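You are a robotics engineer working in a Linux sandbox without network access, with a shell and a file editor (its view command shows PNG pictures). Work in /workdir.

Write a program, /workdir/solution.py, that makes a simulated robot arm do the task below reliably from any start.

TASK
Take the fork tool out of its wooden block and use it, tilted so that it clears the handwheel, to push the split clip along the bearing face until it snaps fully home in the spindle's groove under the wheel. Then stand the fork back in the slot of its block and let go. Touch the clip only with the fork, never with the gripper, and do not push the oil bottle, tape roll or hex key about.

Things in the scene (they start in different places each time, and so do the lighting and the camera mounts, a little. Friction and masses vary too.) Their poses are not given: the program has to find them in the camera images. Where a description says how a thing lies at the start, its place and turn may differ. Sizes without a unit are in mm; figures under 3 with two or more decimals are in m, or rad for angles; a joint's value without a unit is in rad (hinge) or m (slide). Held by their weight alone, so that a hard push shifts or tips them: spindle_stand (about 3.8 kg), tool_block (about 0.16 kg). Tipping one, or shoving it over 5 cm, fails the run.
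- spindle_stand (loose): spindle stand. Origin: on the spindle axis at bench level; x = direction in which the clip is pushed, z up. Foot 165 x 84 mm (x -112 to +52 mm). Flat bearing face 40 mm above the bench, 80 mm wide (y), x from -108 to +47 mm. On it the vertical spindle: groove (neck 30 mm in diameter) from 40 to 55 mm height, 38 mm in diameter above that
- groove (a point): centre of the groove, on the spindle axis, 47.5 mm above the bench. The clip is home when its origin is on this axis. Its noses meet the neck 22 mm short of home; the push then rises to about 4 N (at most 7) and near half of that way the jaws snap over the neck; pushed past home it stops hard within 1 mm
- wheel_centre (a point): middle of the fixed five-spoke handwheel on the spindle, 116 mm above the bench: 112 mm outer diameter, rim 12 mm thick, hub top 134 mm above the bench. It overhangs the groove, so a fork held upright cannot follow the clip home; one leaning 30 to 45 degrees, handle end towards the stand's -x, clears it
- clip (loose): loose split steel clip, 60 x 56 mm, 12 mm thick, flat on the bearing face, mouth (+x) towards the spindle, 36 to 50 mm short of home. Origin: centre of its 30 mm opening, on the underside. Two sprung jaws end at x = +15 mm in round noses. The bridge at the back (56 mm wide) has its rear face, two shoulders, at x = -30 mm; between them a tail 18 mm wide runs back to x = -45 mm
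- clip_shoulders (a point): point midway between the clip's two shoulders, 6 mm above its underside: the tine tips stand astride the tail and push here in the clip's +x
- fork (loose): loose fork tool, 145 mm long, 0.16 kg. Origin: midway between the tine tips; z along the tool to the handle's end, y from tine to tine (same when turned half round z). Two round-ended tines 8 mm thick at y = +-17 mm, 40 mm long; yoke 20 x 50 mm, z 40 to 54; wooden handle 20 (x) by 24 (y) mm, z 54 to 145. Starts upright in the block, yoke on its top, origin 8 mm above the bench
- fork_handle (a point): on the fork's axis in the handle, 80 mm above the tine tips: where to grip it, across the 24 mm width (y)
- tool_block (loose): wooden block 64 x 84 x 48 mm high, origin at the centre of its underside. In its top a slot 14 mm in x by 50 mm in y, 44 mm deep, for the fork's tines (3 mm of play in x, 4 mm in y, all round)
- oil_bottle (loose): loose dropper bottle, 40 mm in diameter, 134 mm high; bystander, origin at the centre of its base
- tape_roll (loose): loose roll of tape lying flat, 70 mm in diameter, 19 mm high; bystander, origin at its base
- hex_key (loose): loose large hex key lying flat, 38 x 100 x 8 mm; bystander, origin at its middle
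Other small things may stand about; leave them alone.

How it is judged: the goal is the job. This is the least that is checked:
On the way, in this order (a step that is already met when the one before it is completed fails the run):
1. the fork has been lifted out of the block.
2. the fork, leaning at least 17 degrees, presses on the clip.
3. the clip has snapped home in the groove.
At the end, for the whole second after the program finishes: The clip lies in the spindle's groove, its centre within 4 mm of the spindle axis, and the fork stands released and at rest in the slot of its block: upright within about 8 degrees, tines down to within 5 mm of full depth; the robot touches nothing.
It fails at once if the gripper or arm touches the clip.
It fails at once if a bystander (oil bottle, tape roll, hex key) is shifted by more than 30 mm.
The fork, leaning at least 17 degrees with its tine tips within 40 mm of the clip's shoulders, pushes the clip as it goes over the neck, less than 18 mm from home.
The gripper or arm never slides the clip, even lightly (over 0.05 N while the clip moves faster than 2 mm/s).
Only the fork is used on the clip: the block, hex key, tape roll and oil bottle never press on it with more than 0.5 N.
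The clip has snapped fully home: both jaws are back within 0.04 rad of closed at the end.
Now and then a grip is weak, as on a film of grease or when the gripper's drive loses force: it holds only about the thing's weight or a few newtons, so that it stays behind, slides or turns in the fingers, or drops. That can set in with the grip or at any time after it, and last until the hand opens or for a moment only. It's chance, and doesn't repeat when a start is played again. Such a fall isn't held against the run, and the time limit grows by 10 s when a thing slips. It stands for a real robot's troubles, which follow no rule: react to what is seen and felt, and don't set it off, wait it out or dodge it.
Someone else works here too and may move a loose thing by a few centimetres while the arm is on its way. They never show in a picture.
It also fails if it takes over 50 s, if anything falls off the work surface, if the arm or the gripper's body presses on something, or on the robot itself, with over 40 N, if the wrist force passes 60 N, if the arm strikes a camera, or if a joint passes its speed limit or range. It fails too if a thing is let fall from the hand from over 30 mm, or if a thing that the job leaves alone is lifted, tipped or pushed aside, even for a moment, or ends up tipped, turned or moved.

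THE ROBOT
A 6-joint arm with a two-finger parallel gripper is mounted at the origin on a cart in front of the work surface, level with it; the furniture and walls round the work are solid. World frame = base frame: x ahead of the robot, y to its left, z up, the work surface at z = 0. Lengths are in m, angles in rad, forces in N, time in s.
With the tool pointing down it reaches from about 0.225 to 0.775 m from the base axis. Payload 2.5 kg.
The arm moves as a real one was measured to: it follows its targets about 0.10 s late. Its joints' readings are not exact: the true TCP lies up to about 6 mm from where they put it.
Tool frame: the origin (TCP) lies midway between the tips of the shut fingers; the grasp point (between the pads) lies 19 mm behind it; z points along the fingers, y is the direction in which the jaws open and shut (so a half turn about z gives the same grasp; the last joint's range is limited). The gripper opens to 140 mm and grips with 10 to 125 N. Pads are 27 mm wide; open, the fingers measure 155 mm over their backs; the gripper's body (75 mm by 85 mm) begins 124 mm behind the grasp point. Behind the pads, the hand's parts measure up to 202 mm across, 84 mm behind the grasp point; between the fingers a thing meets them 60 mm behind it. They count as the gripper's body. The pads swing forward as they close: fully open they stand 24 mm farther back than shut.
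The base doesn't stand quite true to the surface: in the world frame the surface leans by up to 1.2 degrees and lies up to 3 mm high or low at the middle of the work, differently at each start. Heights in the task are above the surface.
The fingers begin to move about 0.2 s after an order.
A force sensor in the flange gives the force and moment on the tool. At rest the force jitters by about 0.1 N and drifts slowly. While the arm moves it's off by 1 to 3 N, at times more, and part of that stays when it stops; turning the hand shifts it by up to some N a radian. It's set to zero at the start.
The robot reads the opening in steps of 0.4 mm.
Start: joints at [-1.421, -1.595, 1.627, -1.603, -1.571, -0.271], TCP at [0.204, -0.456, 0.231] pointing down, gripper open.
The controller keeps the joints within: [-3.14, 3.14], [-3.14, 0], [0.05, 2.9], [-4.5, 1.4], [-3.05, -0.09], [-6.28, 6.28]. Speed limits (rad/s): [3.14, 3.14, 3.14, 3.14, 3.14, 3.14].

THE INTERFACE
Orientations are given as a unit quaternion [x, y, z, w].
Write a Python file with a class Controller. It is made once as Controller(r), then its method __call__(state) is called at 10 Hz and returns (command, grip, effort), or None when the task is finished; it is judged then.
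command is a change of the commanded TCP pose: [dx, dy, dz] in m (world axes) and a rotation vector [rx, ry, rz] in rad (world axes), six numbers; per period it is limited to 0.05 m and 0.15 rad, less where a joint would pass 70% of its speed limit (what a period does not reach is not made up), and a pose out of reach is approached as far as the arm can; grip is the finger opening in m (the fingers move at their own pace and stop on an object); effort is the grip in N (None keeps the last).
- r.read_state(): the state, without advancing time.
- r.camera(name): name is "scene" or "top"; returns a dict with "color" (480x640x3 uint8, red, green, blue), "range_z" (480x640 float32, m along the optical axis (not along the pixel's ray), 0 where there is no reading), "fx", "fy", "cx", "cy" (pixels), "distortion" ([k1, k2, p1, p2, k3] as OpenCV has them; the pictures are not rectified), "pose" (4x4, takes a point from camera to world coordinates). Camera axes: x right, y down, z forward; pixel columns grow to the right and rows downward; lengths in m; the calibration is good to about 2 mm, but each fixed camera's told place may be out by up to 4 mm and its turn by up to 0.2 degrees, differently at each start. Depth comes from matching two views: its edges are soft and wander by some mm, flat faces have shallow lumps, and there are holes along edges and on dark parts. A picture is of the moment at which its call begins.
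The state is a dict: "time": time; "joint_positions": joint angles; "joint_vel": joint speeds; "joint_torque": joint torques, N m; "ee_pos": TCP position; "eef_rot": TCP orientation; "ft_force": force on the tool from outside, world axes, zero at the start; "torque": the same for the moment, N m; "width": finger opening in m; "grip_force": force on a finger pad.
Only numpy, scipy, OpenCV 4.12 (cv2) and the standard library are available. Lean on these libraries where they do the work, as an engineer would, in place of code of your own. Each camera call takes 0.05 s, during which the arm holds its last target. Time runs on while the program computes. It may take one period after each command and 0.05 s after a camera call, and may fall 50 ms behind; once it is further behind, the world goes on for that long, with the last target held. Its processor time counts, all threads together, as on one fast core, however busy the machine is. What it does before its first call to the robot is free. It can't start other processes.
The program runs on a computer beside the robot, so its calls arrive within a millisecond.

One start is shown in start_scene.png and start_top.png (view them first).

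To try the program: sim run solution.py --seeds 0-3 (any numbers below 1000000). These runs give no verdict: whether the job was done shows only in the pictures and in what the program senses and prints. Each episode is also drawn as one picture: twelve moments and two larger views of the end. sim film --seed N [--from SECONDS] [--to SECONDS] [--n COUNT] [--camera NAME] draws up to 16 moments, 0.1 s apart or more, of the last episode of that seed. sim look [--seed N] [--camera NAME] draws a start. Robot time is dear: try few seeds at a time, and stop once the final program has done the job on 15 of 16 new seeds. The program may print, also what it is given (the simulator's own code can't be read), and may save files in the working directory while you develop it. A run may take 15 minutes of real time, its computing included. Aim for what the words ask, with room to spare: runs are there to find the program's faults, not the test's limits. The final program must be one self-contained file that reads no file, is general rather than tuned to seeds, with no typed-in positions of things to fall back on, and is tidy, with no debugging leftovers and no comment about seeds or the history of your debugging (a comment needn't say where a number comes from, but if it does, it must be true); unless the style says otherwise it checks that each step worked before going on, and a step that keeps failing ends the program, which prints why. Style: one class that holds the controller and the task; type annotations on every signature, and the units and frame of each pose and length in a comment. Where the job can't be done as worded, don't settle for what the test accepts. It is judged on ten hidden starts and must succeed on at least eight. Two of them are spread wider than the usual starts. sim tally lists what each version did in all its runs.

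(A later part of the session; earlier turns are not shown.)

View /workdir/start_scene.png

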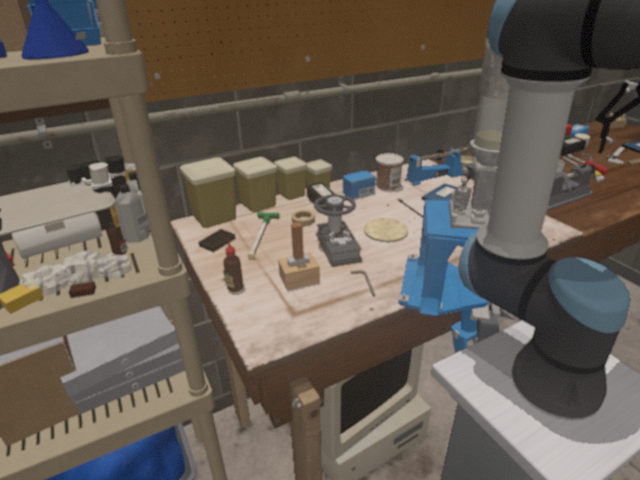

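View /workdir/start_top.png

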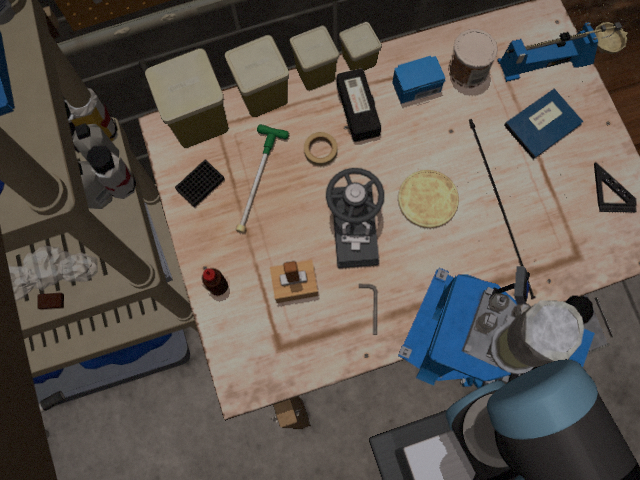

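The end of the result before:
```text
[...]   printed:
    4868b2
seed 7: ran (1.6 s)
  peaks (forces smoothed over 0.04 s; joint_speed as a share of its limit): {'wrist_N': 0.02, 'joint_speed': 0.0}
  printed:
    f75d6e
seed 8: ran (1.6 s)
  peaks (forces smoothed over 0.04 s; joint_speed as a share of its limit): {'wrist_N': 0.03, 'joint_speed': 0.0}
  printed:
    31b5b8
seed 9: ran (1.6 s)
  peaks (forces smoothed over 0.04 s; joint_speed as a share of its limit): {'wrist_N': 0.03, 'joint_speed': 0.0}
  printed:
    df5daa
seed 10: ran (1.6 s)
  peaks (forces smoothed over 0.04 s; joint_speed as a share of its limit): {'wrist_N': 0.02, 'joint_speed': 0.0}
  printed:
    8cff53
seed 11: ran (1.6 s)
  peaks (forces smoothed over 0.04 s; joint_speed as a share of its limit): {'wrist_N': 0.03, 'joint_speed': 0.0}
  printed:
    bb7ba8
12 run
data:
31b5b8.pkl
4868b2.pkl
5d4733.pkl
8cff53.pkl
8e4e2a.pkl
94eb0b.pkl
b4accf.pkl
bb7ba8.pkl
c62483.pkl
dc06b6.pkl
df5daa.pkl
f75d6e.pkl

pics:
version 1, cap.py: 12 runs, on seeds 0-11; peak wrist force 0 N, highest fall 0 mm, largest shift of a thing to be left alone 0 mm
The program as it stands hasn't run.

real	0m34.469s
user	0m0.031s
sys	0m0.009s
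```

```bash
cd /workdir; i=0; for h in 5d4733 8e4e2a c62483 94eb0b dc06b6 b4accf 4868b2 f75d6e 31b5b8 df5daa 8cff53 bb7ba8; do mv data/$h.pkl data/s$i.pkl; i=$((i+1)); done
cat > v1.py <<'E'
import pickle,numpy as np,cv2
np.set_printoptions(precision=4,suppress=True)
D=[pickle.load(open(f'data/s{i}.pkl','rb')) for i in range(12)]
print(D[0]['st'])
for n in('top','scene'):
  for d in D[:2]:
    c=d[n][0];print({k:v for k,v in c.items() if k not in('color','range_z')})
    a,b=d[n][0]['range_z'],d[n][1]['range_z'];m=(a>0)&(b>0);print(m.mean(),np.median(abs(a-b)[m]), np.std(d[n][0]['color'].astype(float)-d[n][1]['color']))
im=[d['top'][0]['color'][:,:,::-1] for d in D]
cv2.imwrite('pics/a.png',np.vstack([np.hstack(im[i:i+3]) for i in range(0,12,3)]))
im=[d['scene'][0]['color'][:,:,::-1] for d in D]
cv2.imwrite('pics/b.png',np.vstack([np.hstack(im[i:i+3]) for i in range(0,12,3)]))
E
python3 v1.py
```

View /workdir/pics/a.png

View /workdir/pics/b.png

```text
{'time': 0.0, 'joint_positions': array([-1.4213, -1.5945,  1.6272, -1.6035, -1.5708, -0.2713]), 'joint_vel': array([ 0.0011, -0.0005, -0.0026, -0.0015, -0.0024, -0.0005]), 'joint_torque': array([ -0.175 , -21.9652, -23.7502,  -2.71  ,  -0.0153,   0.013 ]), 'ee_pos': array([ 0.2042, -0.4564,  0.2312]), 'eef_rot': array([ 0.8392, -0.5438, -0.    , -0.    ]), 'ft_force': array([0., 0., 0.]), 'torque': array([-0.0001, -0.0009,  0.0006]), 'grip_force': 0.0, 'width': 0.13986}
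{'fx': 697.2629428796587, 'fy': 697.2629428796587, 'cx': 329.081922656067, 'cy': 239.00764431804322, 'distortion': array([-0.1494,  0.    ,  0.    ,  0.    ,  0.    ]), 'pose': array([[-0.3384, -0.9106,  0.2374,  0.24  ],
       [-0.9409,  0.3298, -0.0766,  0.2874],
       [-0.0086, -0.2493, -0.9684,  1.37  ],
       [ 0.    ,  0.    ,  0.    ,  1.    ]])}
0.918173828125 0.0025856495 3.001629588831492
{'fx': 697.2629428796587, 'fy': 697.2629428796587, 'cx': 329.081922656067, 'cy': 239.00764431804322, 'distortion': array([-0.1494,  0.    ,  0.    ,  0.    ,  0.    ]), 'pose': array([[-0.4244, -0.8837,  0.1977,  0.2643],
       [-0.9055,  0.4136, -0.0948,  0.2926],
       [ 0.002 , -0.2192, -0.9757,  1.3675],
       [ 0.    ,  0.    ,  0.    ,  1.    ]])}
0.9061360677083333 0.0030722618 3.149866113733925
{'fx': 442.701506148511, 'fy': 442.701506148511, 'cx': 319.8624041075532, 'cy': 231.89414786631045, 'distortion': array([-0.0329,  0.    ,  0.    ,  0.    ,  0.    ]), 'pose': array([[-0.492 , -0.4247,  0.7599, -0.2674],
       [-0.8699,  0.274 , -0.4101,  0.5812],
       [-0.034 , -0.8629, -0.5043,  0.6166],
       [ 0.    ,  0.    ,  0.    ,  1.    ]])}
0.9368359375 0.0021799803 2.4273582455847817
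{'fx': 442.701506148511, 'fy': 442.701506148511, 'cx': 319.8624041075532, 'cy': 231.89414786631045, 'distortion': array([-0.0329,  0.    ,  0.    ,  0.    ,  0.    ]), 'pose': array([[-0.4594, -0.4556,  0.7625, -0.2421],
       [-0.8882,  0.2315, -0.3969,  0.6065],
       [ 0.0043, -0.8596, -0.511 ,  0.6261],
       [ 0.    ,  0.    ,  0.    ,  1.    ]])}
0.9339485677083333 0.0021299124 2.593833305620277
```

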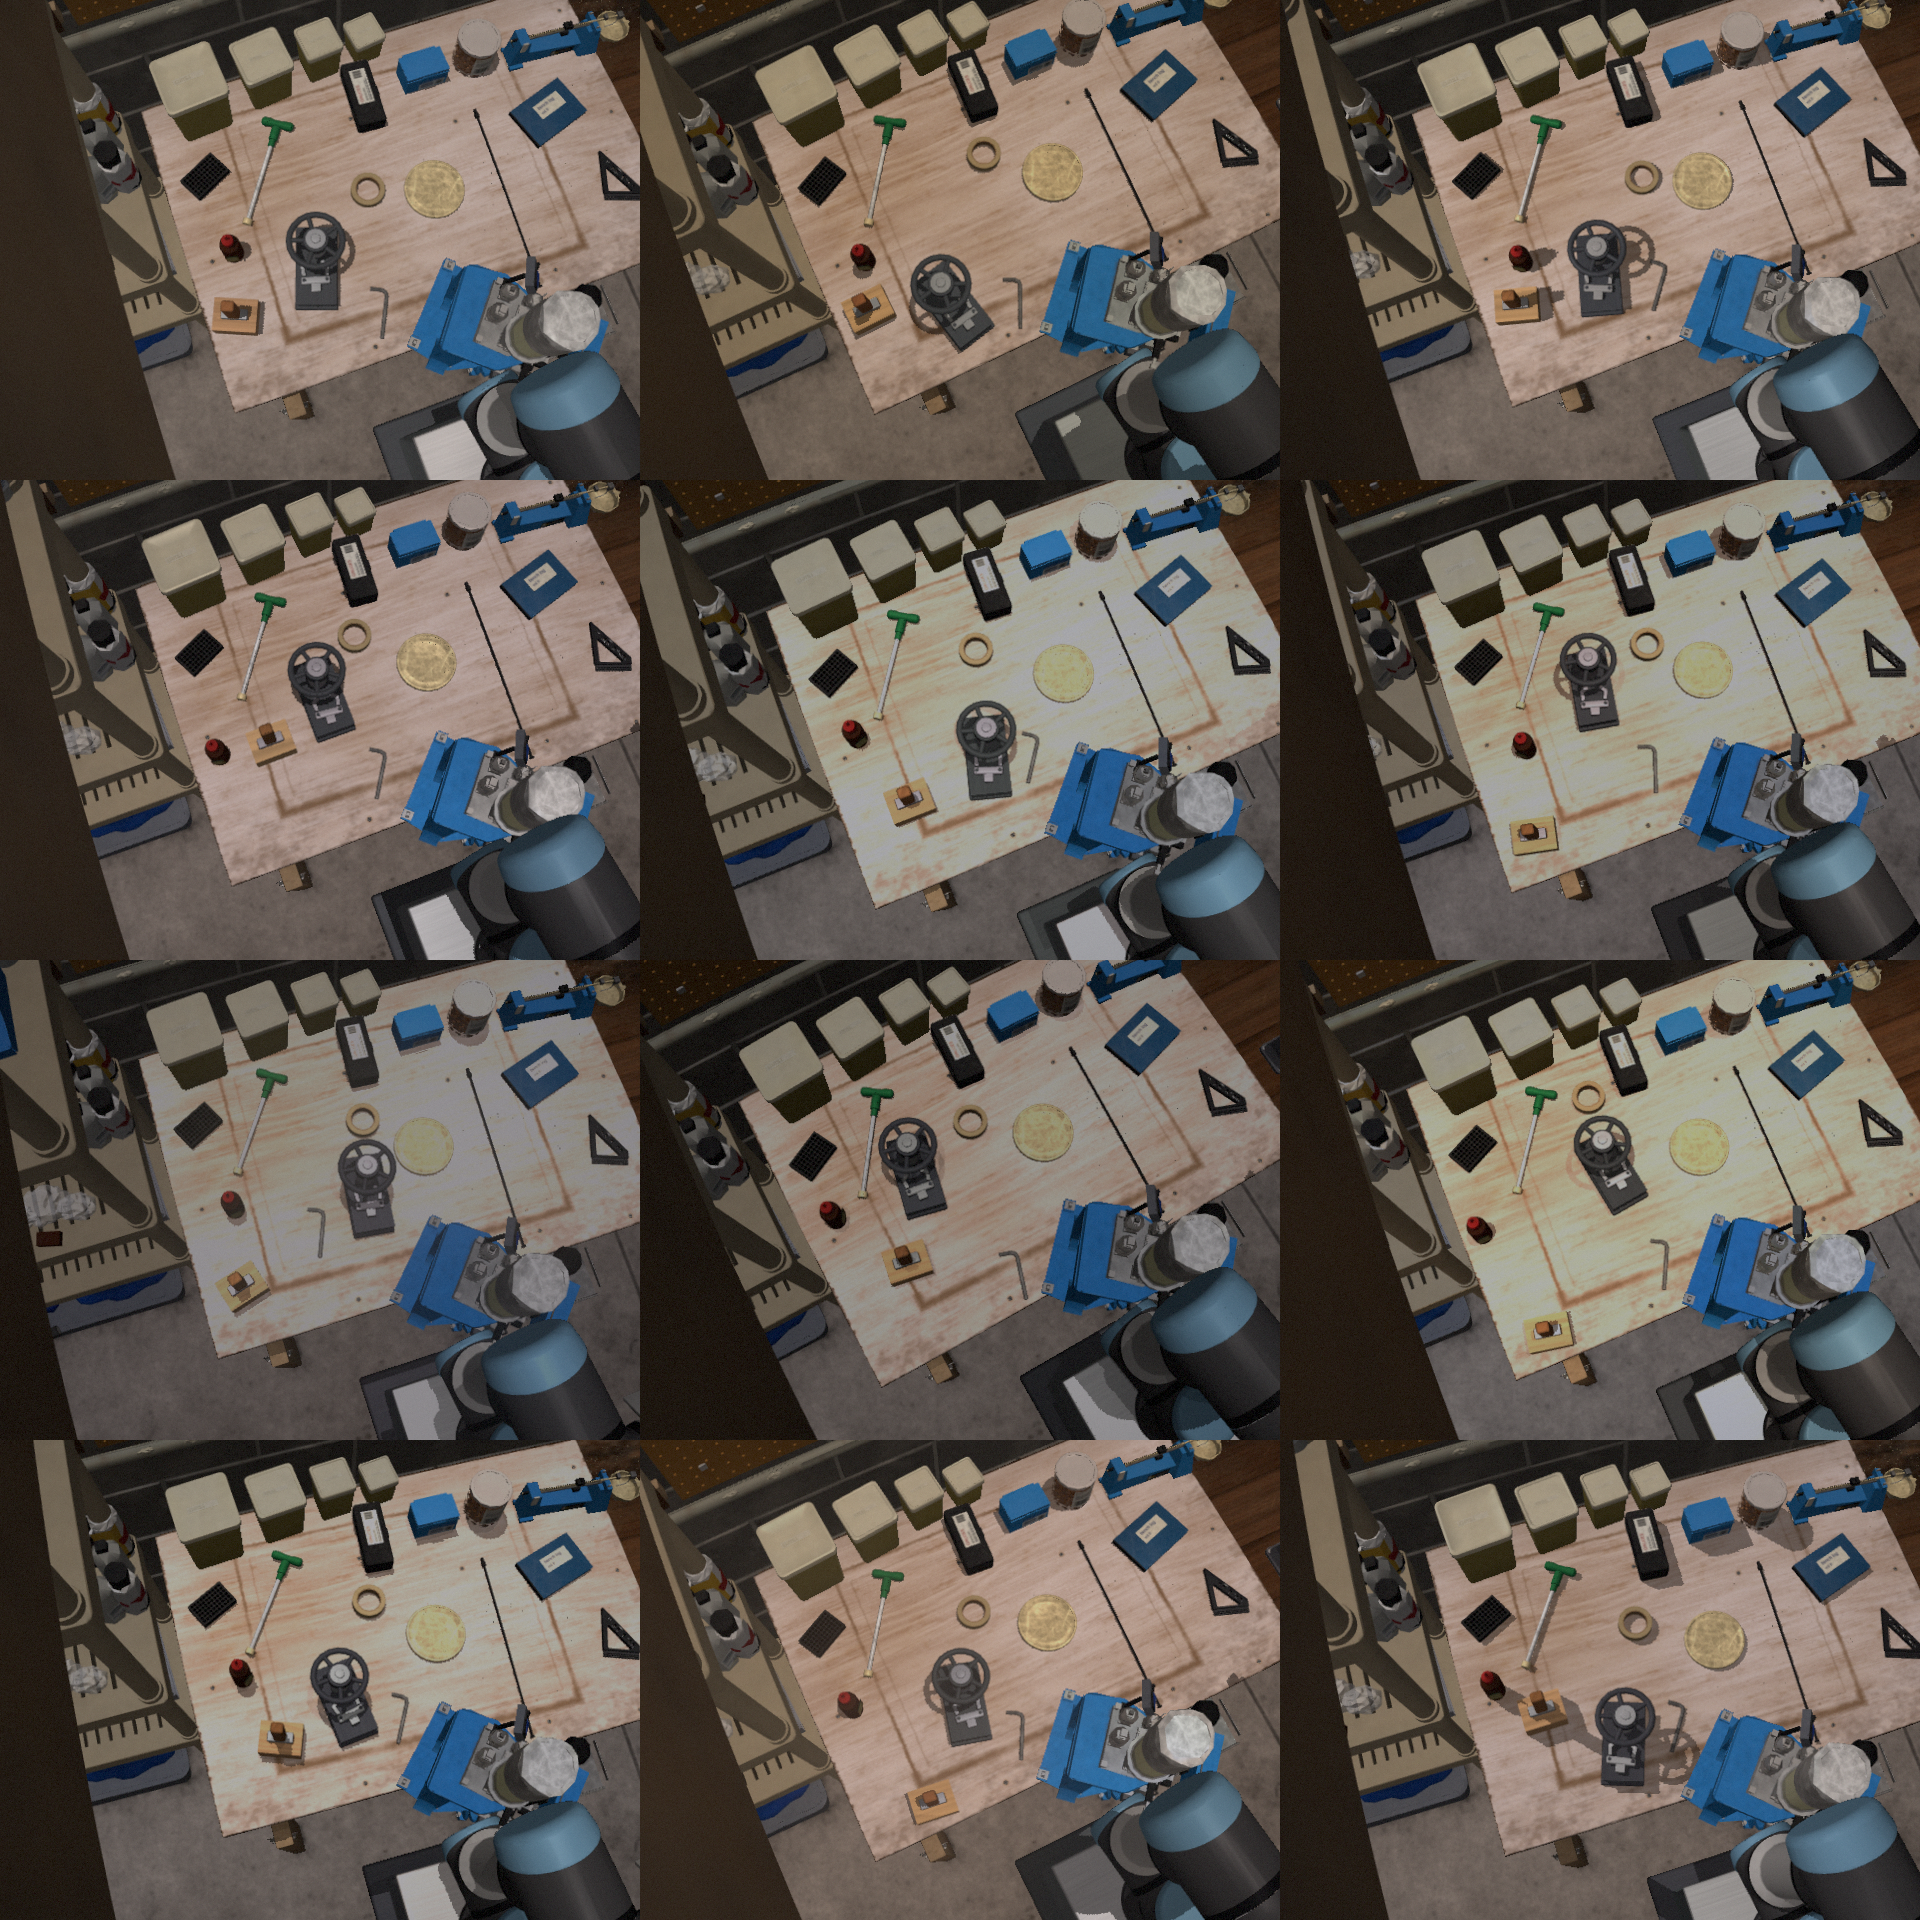

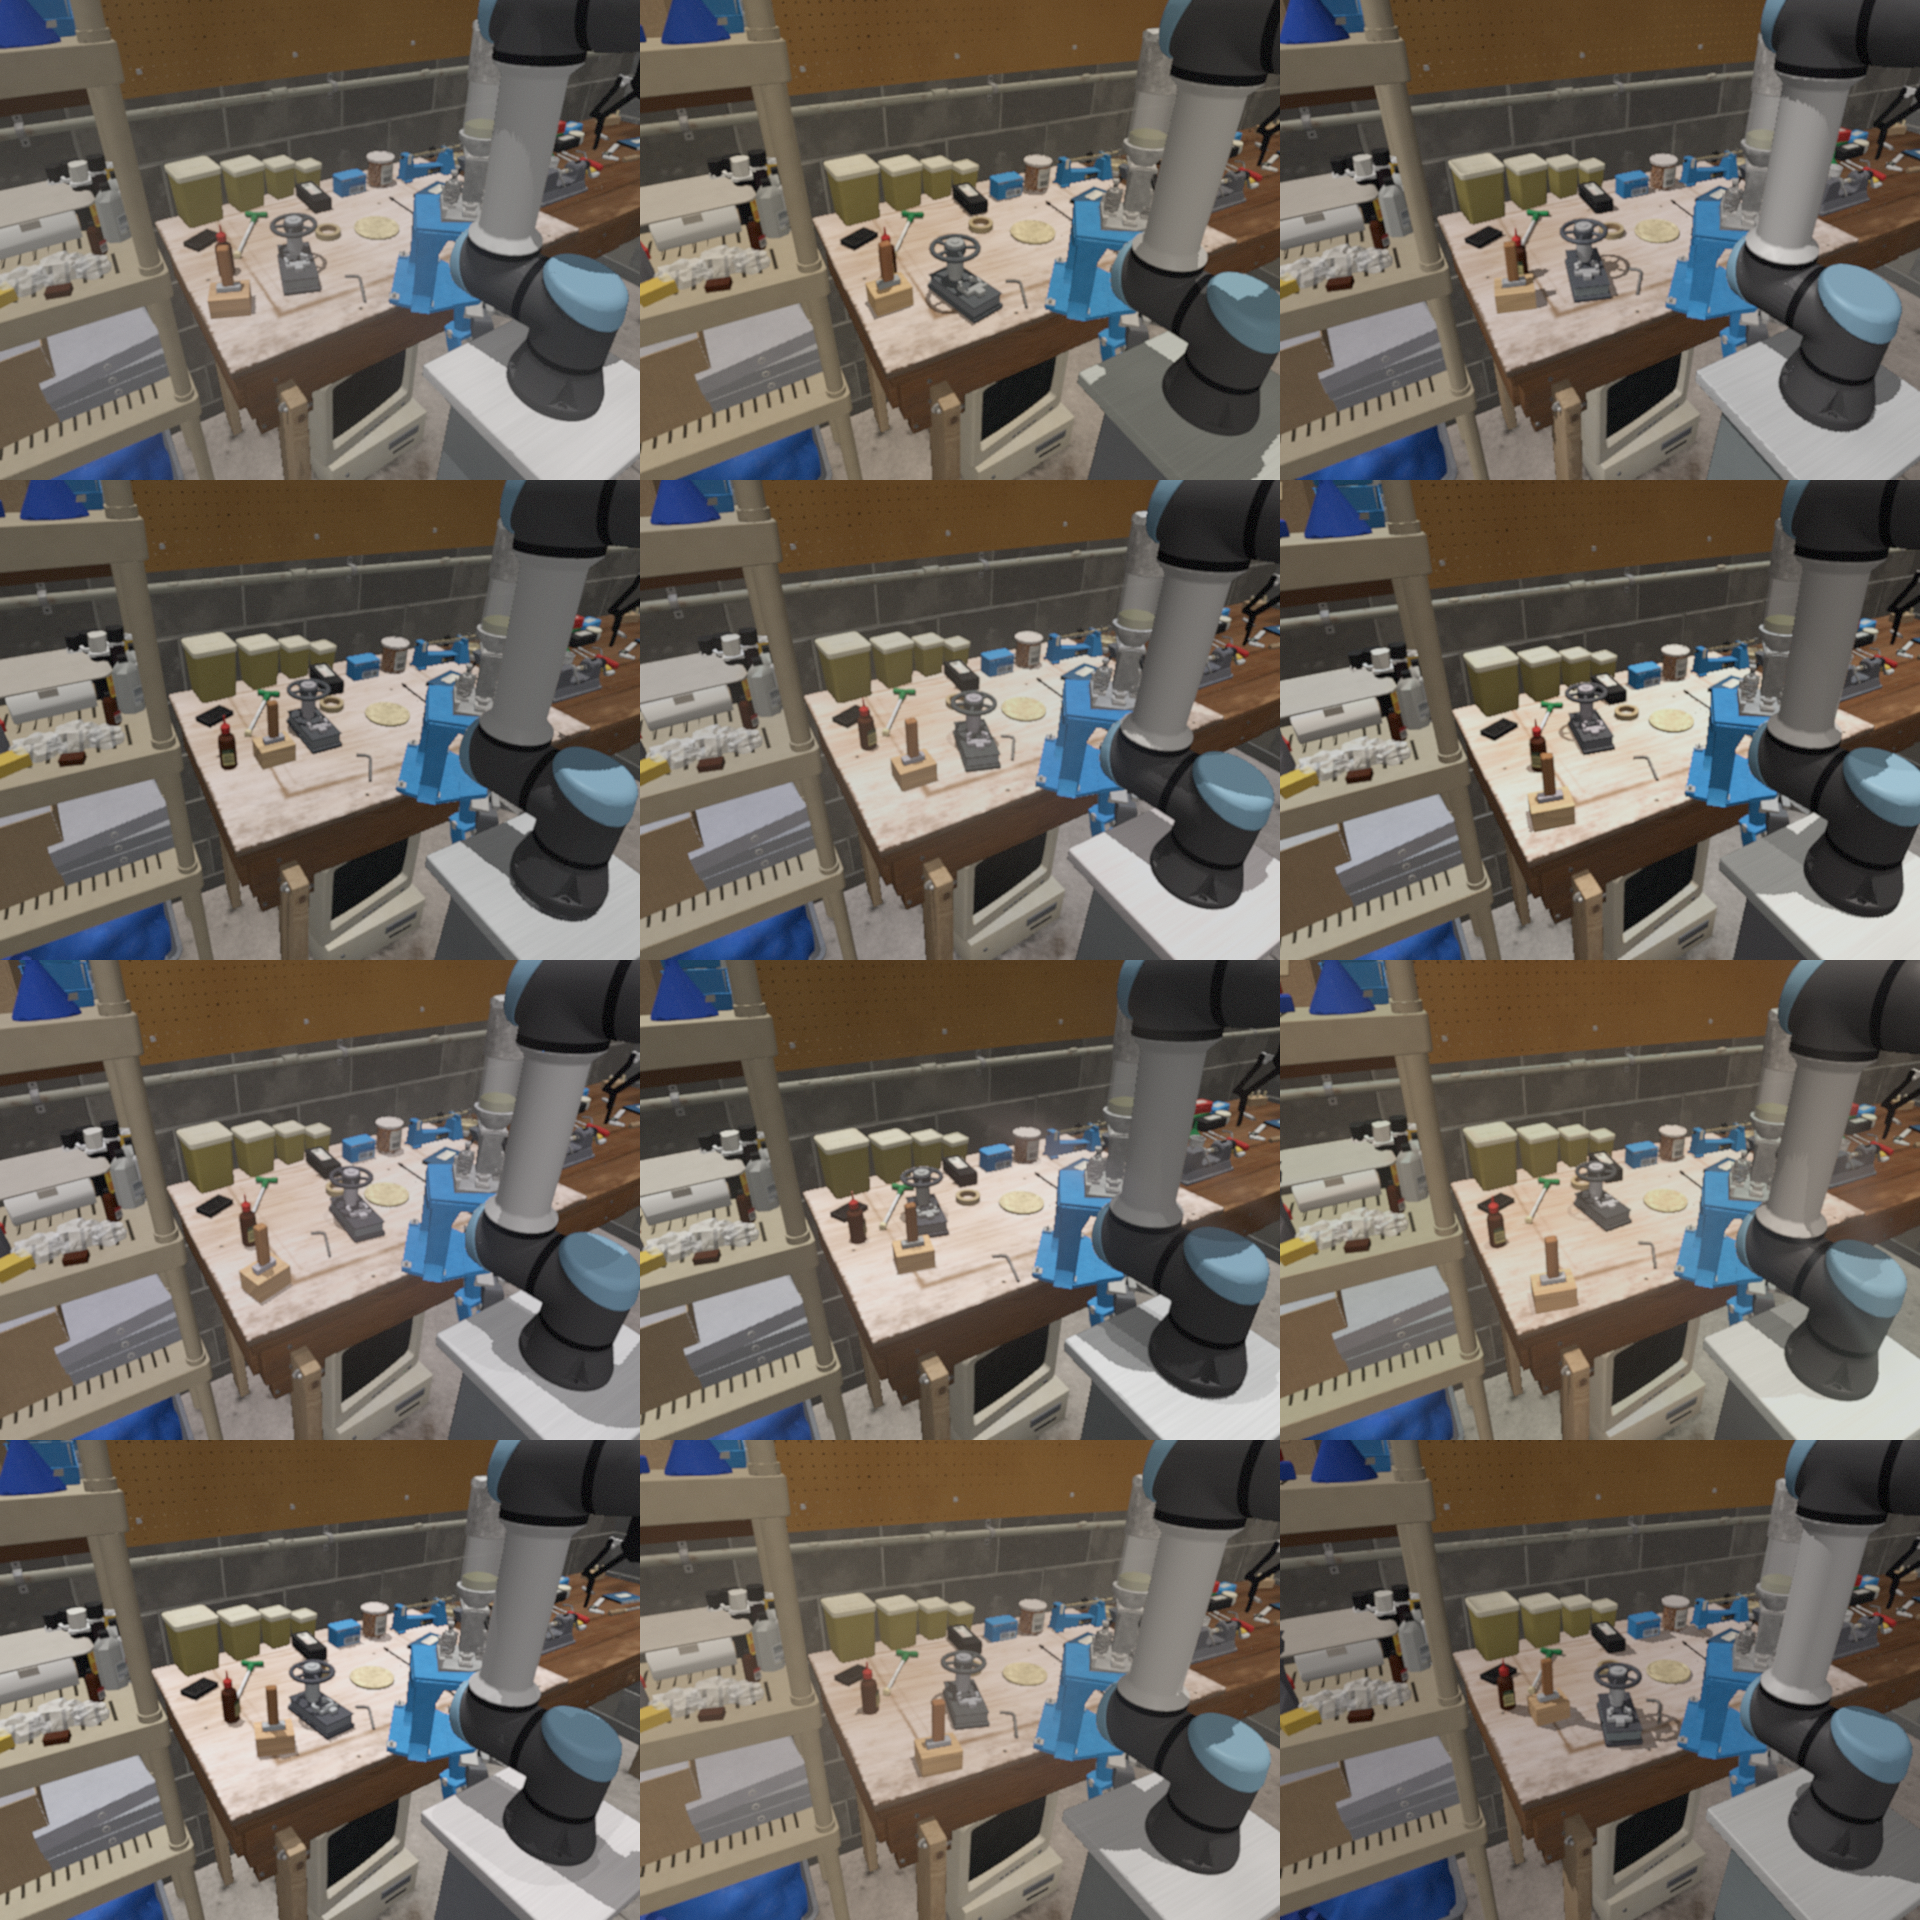

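```bash
cd /workdir; cat > u.py <<'E'
import pickle,numpy as np,cv2
np.set_printoptions(precision=4,suppress=True,linewidth=200)
def load(i): return pickle.load(open(f'data/s{i}.pkl','rb'))
def K(c): return np.array([[c['fx'],0,c['cx']],[0,c['fy'],c['cy']],[0,0,1]])
def cloud(c,z=None):
    uv=np.stack(np.meshgrid(np.arange(640),np.arange(480)),-1).astype(np.float32)
    r=cv2.undistortPoints(uv.reshape(-1,1,2),K(c),c['distortion']).reshape(480,640,2)
    z=c['range_z'] if z is None else z
    P=np.dstack([r*z[...,None],z])@c['pose'][:3,:3].T+c['pose'][:3,3]
    return P,z>0
def proj(c,P):
    T=np.linalg.inv(c['pose']);Q=np.asarray(P,float).reshape(-1,3)@T[:3,:3].T+T[:3,3]
    return cv2.projectPoints(Q,np.zeros(3),np.zeros(3),K(c),c['distortion'])[0].reshape(-1,2)
def cm(h,lo,hi,m=None):
    im=cv2.applyColorMap(np.uint8(np.clip((h-lo)/(hi-lo),0,1)*255),cv2.COLORMAP_TURBO)
    if m is not None: im[~m]=0
    return im
E
cat > v2.py <<'E'
from u import *
d=load(0);out=[]
for n in('top','scene'):
    P,m=cloud(d[n][0]);P=P[m]
    H=np.full((400,450),-1.)
    i=((1.2-P[:,0])/.004).astype(int);j=((1.0-P[:,1])/.004).astype(int);k=(i>=0)&(i<400)&(j>=0)&(j<450)
    np.maximum.at(H,(i[k],j[k]),P[k,2])
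    im=cv2.resize(cm(H,-.05,.95,H>-.5),None,fx=2,fy=2,interpolation=0)
    for x in np.arange(-.4,1.2,.2):
        r=int((1.2-x)*500);cv2.line(im,(0,r),(900,r),(150,150,150));cv2.putText(im,f'{x:.1f}',(0,r),0,.5,(255,255,255))
    for y in np.arange(-.8,1,.2):
        r=int((1-y)*500);cv2.line(im,(r,0),(r,800),(150,150,150));cv2.putText(im,f'{y:.1f}',(r,12),0,.5,(255,255,255))
    out.append(im)
    for lo in np.arange(0.05,.9,.05):
        k=(P[:,0]>.17)&(P[:,0]<.6)&(abs(P[:,1]+.05)<.25)&(P[:,2]>lo)&(P[:,2]<lo+.05)
        if k.sum()>5: print(n,round(lo,2),k.sum(),np.percentile(P[k,:2],[1,99],axis=0).T.ravel())
cv2.imwrite('pics/a.png',np.hstack(out))
rows=[]
for s,(u,v),(u2,v2) in[(0,(200,200),(190,200)),(4,(230,210),(230,200)),(6,(210,170),(220,200))]:
    d=load(s);r=[]
    for n,u,v in(('top',u,v),('scene',u2,v2)):
        c=d[n][0];P,m=cloud(c)
        sl=np.s_[v:v+190,u:u+190]
        r.append(np.hstack([cv2.resize(c['color'][sl][:,:,::-1],None,fx=5,fy=5,interpolation=cv2.INTER_CUBIC),cv2.resize(cm(P[...,2],-.01,.16,m)[sl],None,fx=5,fy=5,interpolation=0)]))
    cv2.imwrite(f'pics/z{s}.png',np.vstack(r))
E
python3 v2.py
```

View /workdir/pics/a.png

View /workdir/pics/z0.png

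View /workdir/pics/z6.png

```text
top 0.05 413 [ 0.2051  0.5983 -0.1252  0.1982]
top 0.1 673 [ 0.201   0.5988 -0.0588  0.1996]
top 0.15 2693 [ 0.1757  0.398  -0.0982  0.0811]
top 0.2 4152 [ 0.1738  0.3822 -0.1959  0.0729]
top 0.25 1004 [ 0.1711  0.3629 -0.1654  0.0542]
top 0.3 279 [ 0.1701  0.3058 -0.1512  0.054 ]
top 0.35 498 [ 0.171   0.287  -0.1194  0.0546]
top 0.4 472 [ 0.1733  0.2811 -0.1067  0.0605]
top 0.45 541 [ 0.1922  0.2791 -0.0909  0.0208]
top 0.5 1122 [ 0.1918  0.2813 -0.0634  0.0546]
top 0.55 2991 [ 0.1775  0.277  -0.0437  0.0955]
top 0.6 2890 [ 0.1703  0.2037 -0.0077  0.0947]
scene 0.05 546 [ 0.2304  0.5676 -0.0637  0.1963]
scene 0.1 725 [ 0.1778  0.5888 -0.182   0.1994]
scene 0.15 1986 [ 0.1716  0.3925 -0.0487  0.0831]
scene 0.2 1510 [ 0.1715  0.3542 -0.0739  0.0701]
scene 0.25 664 [ 0.191   0.3485 -0.0929  0.0163]
scene 0.3 551 [ 0.1762  0.2745 -0.1326  0.0341]
scene 0.35 804 [ 0.1751  0.2897 -0.0222  0.0335]
scene 0.4 877 [ 0.1751  0.2682 -0.0109  0.0395]
scene 0.45 949 [ 0.1773  0.2759 -0.0038  0.0385]
scene 0.5 576 [ 0.1704  0.2864 -0.016   0.0823]
scene 0.55 236 [0.1702 0.2198 0.0524 0.0943]
```

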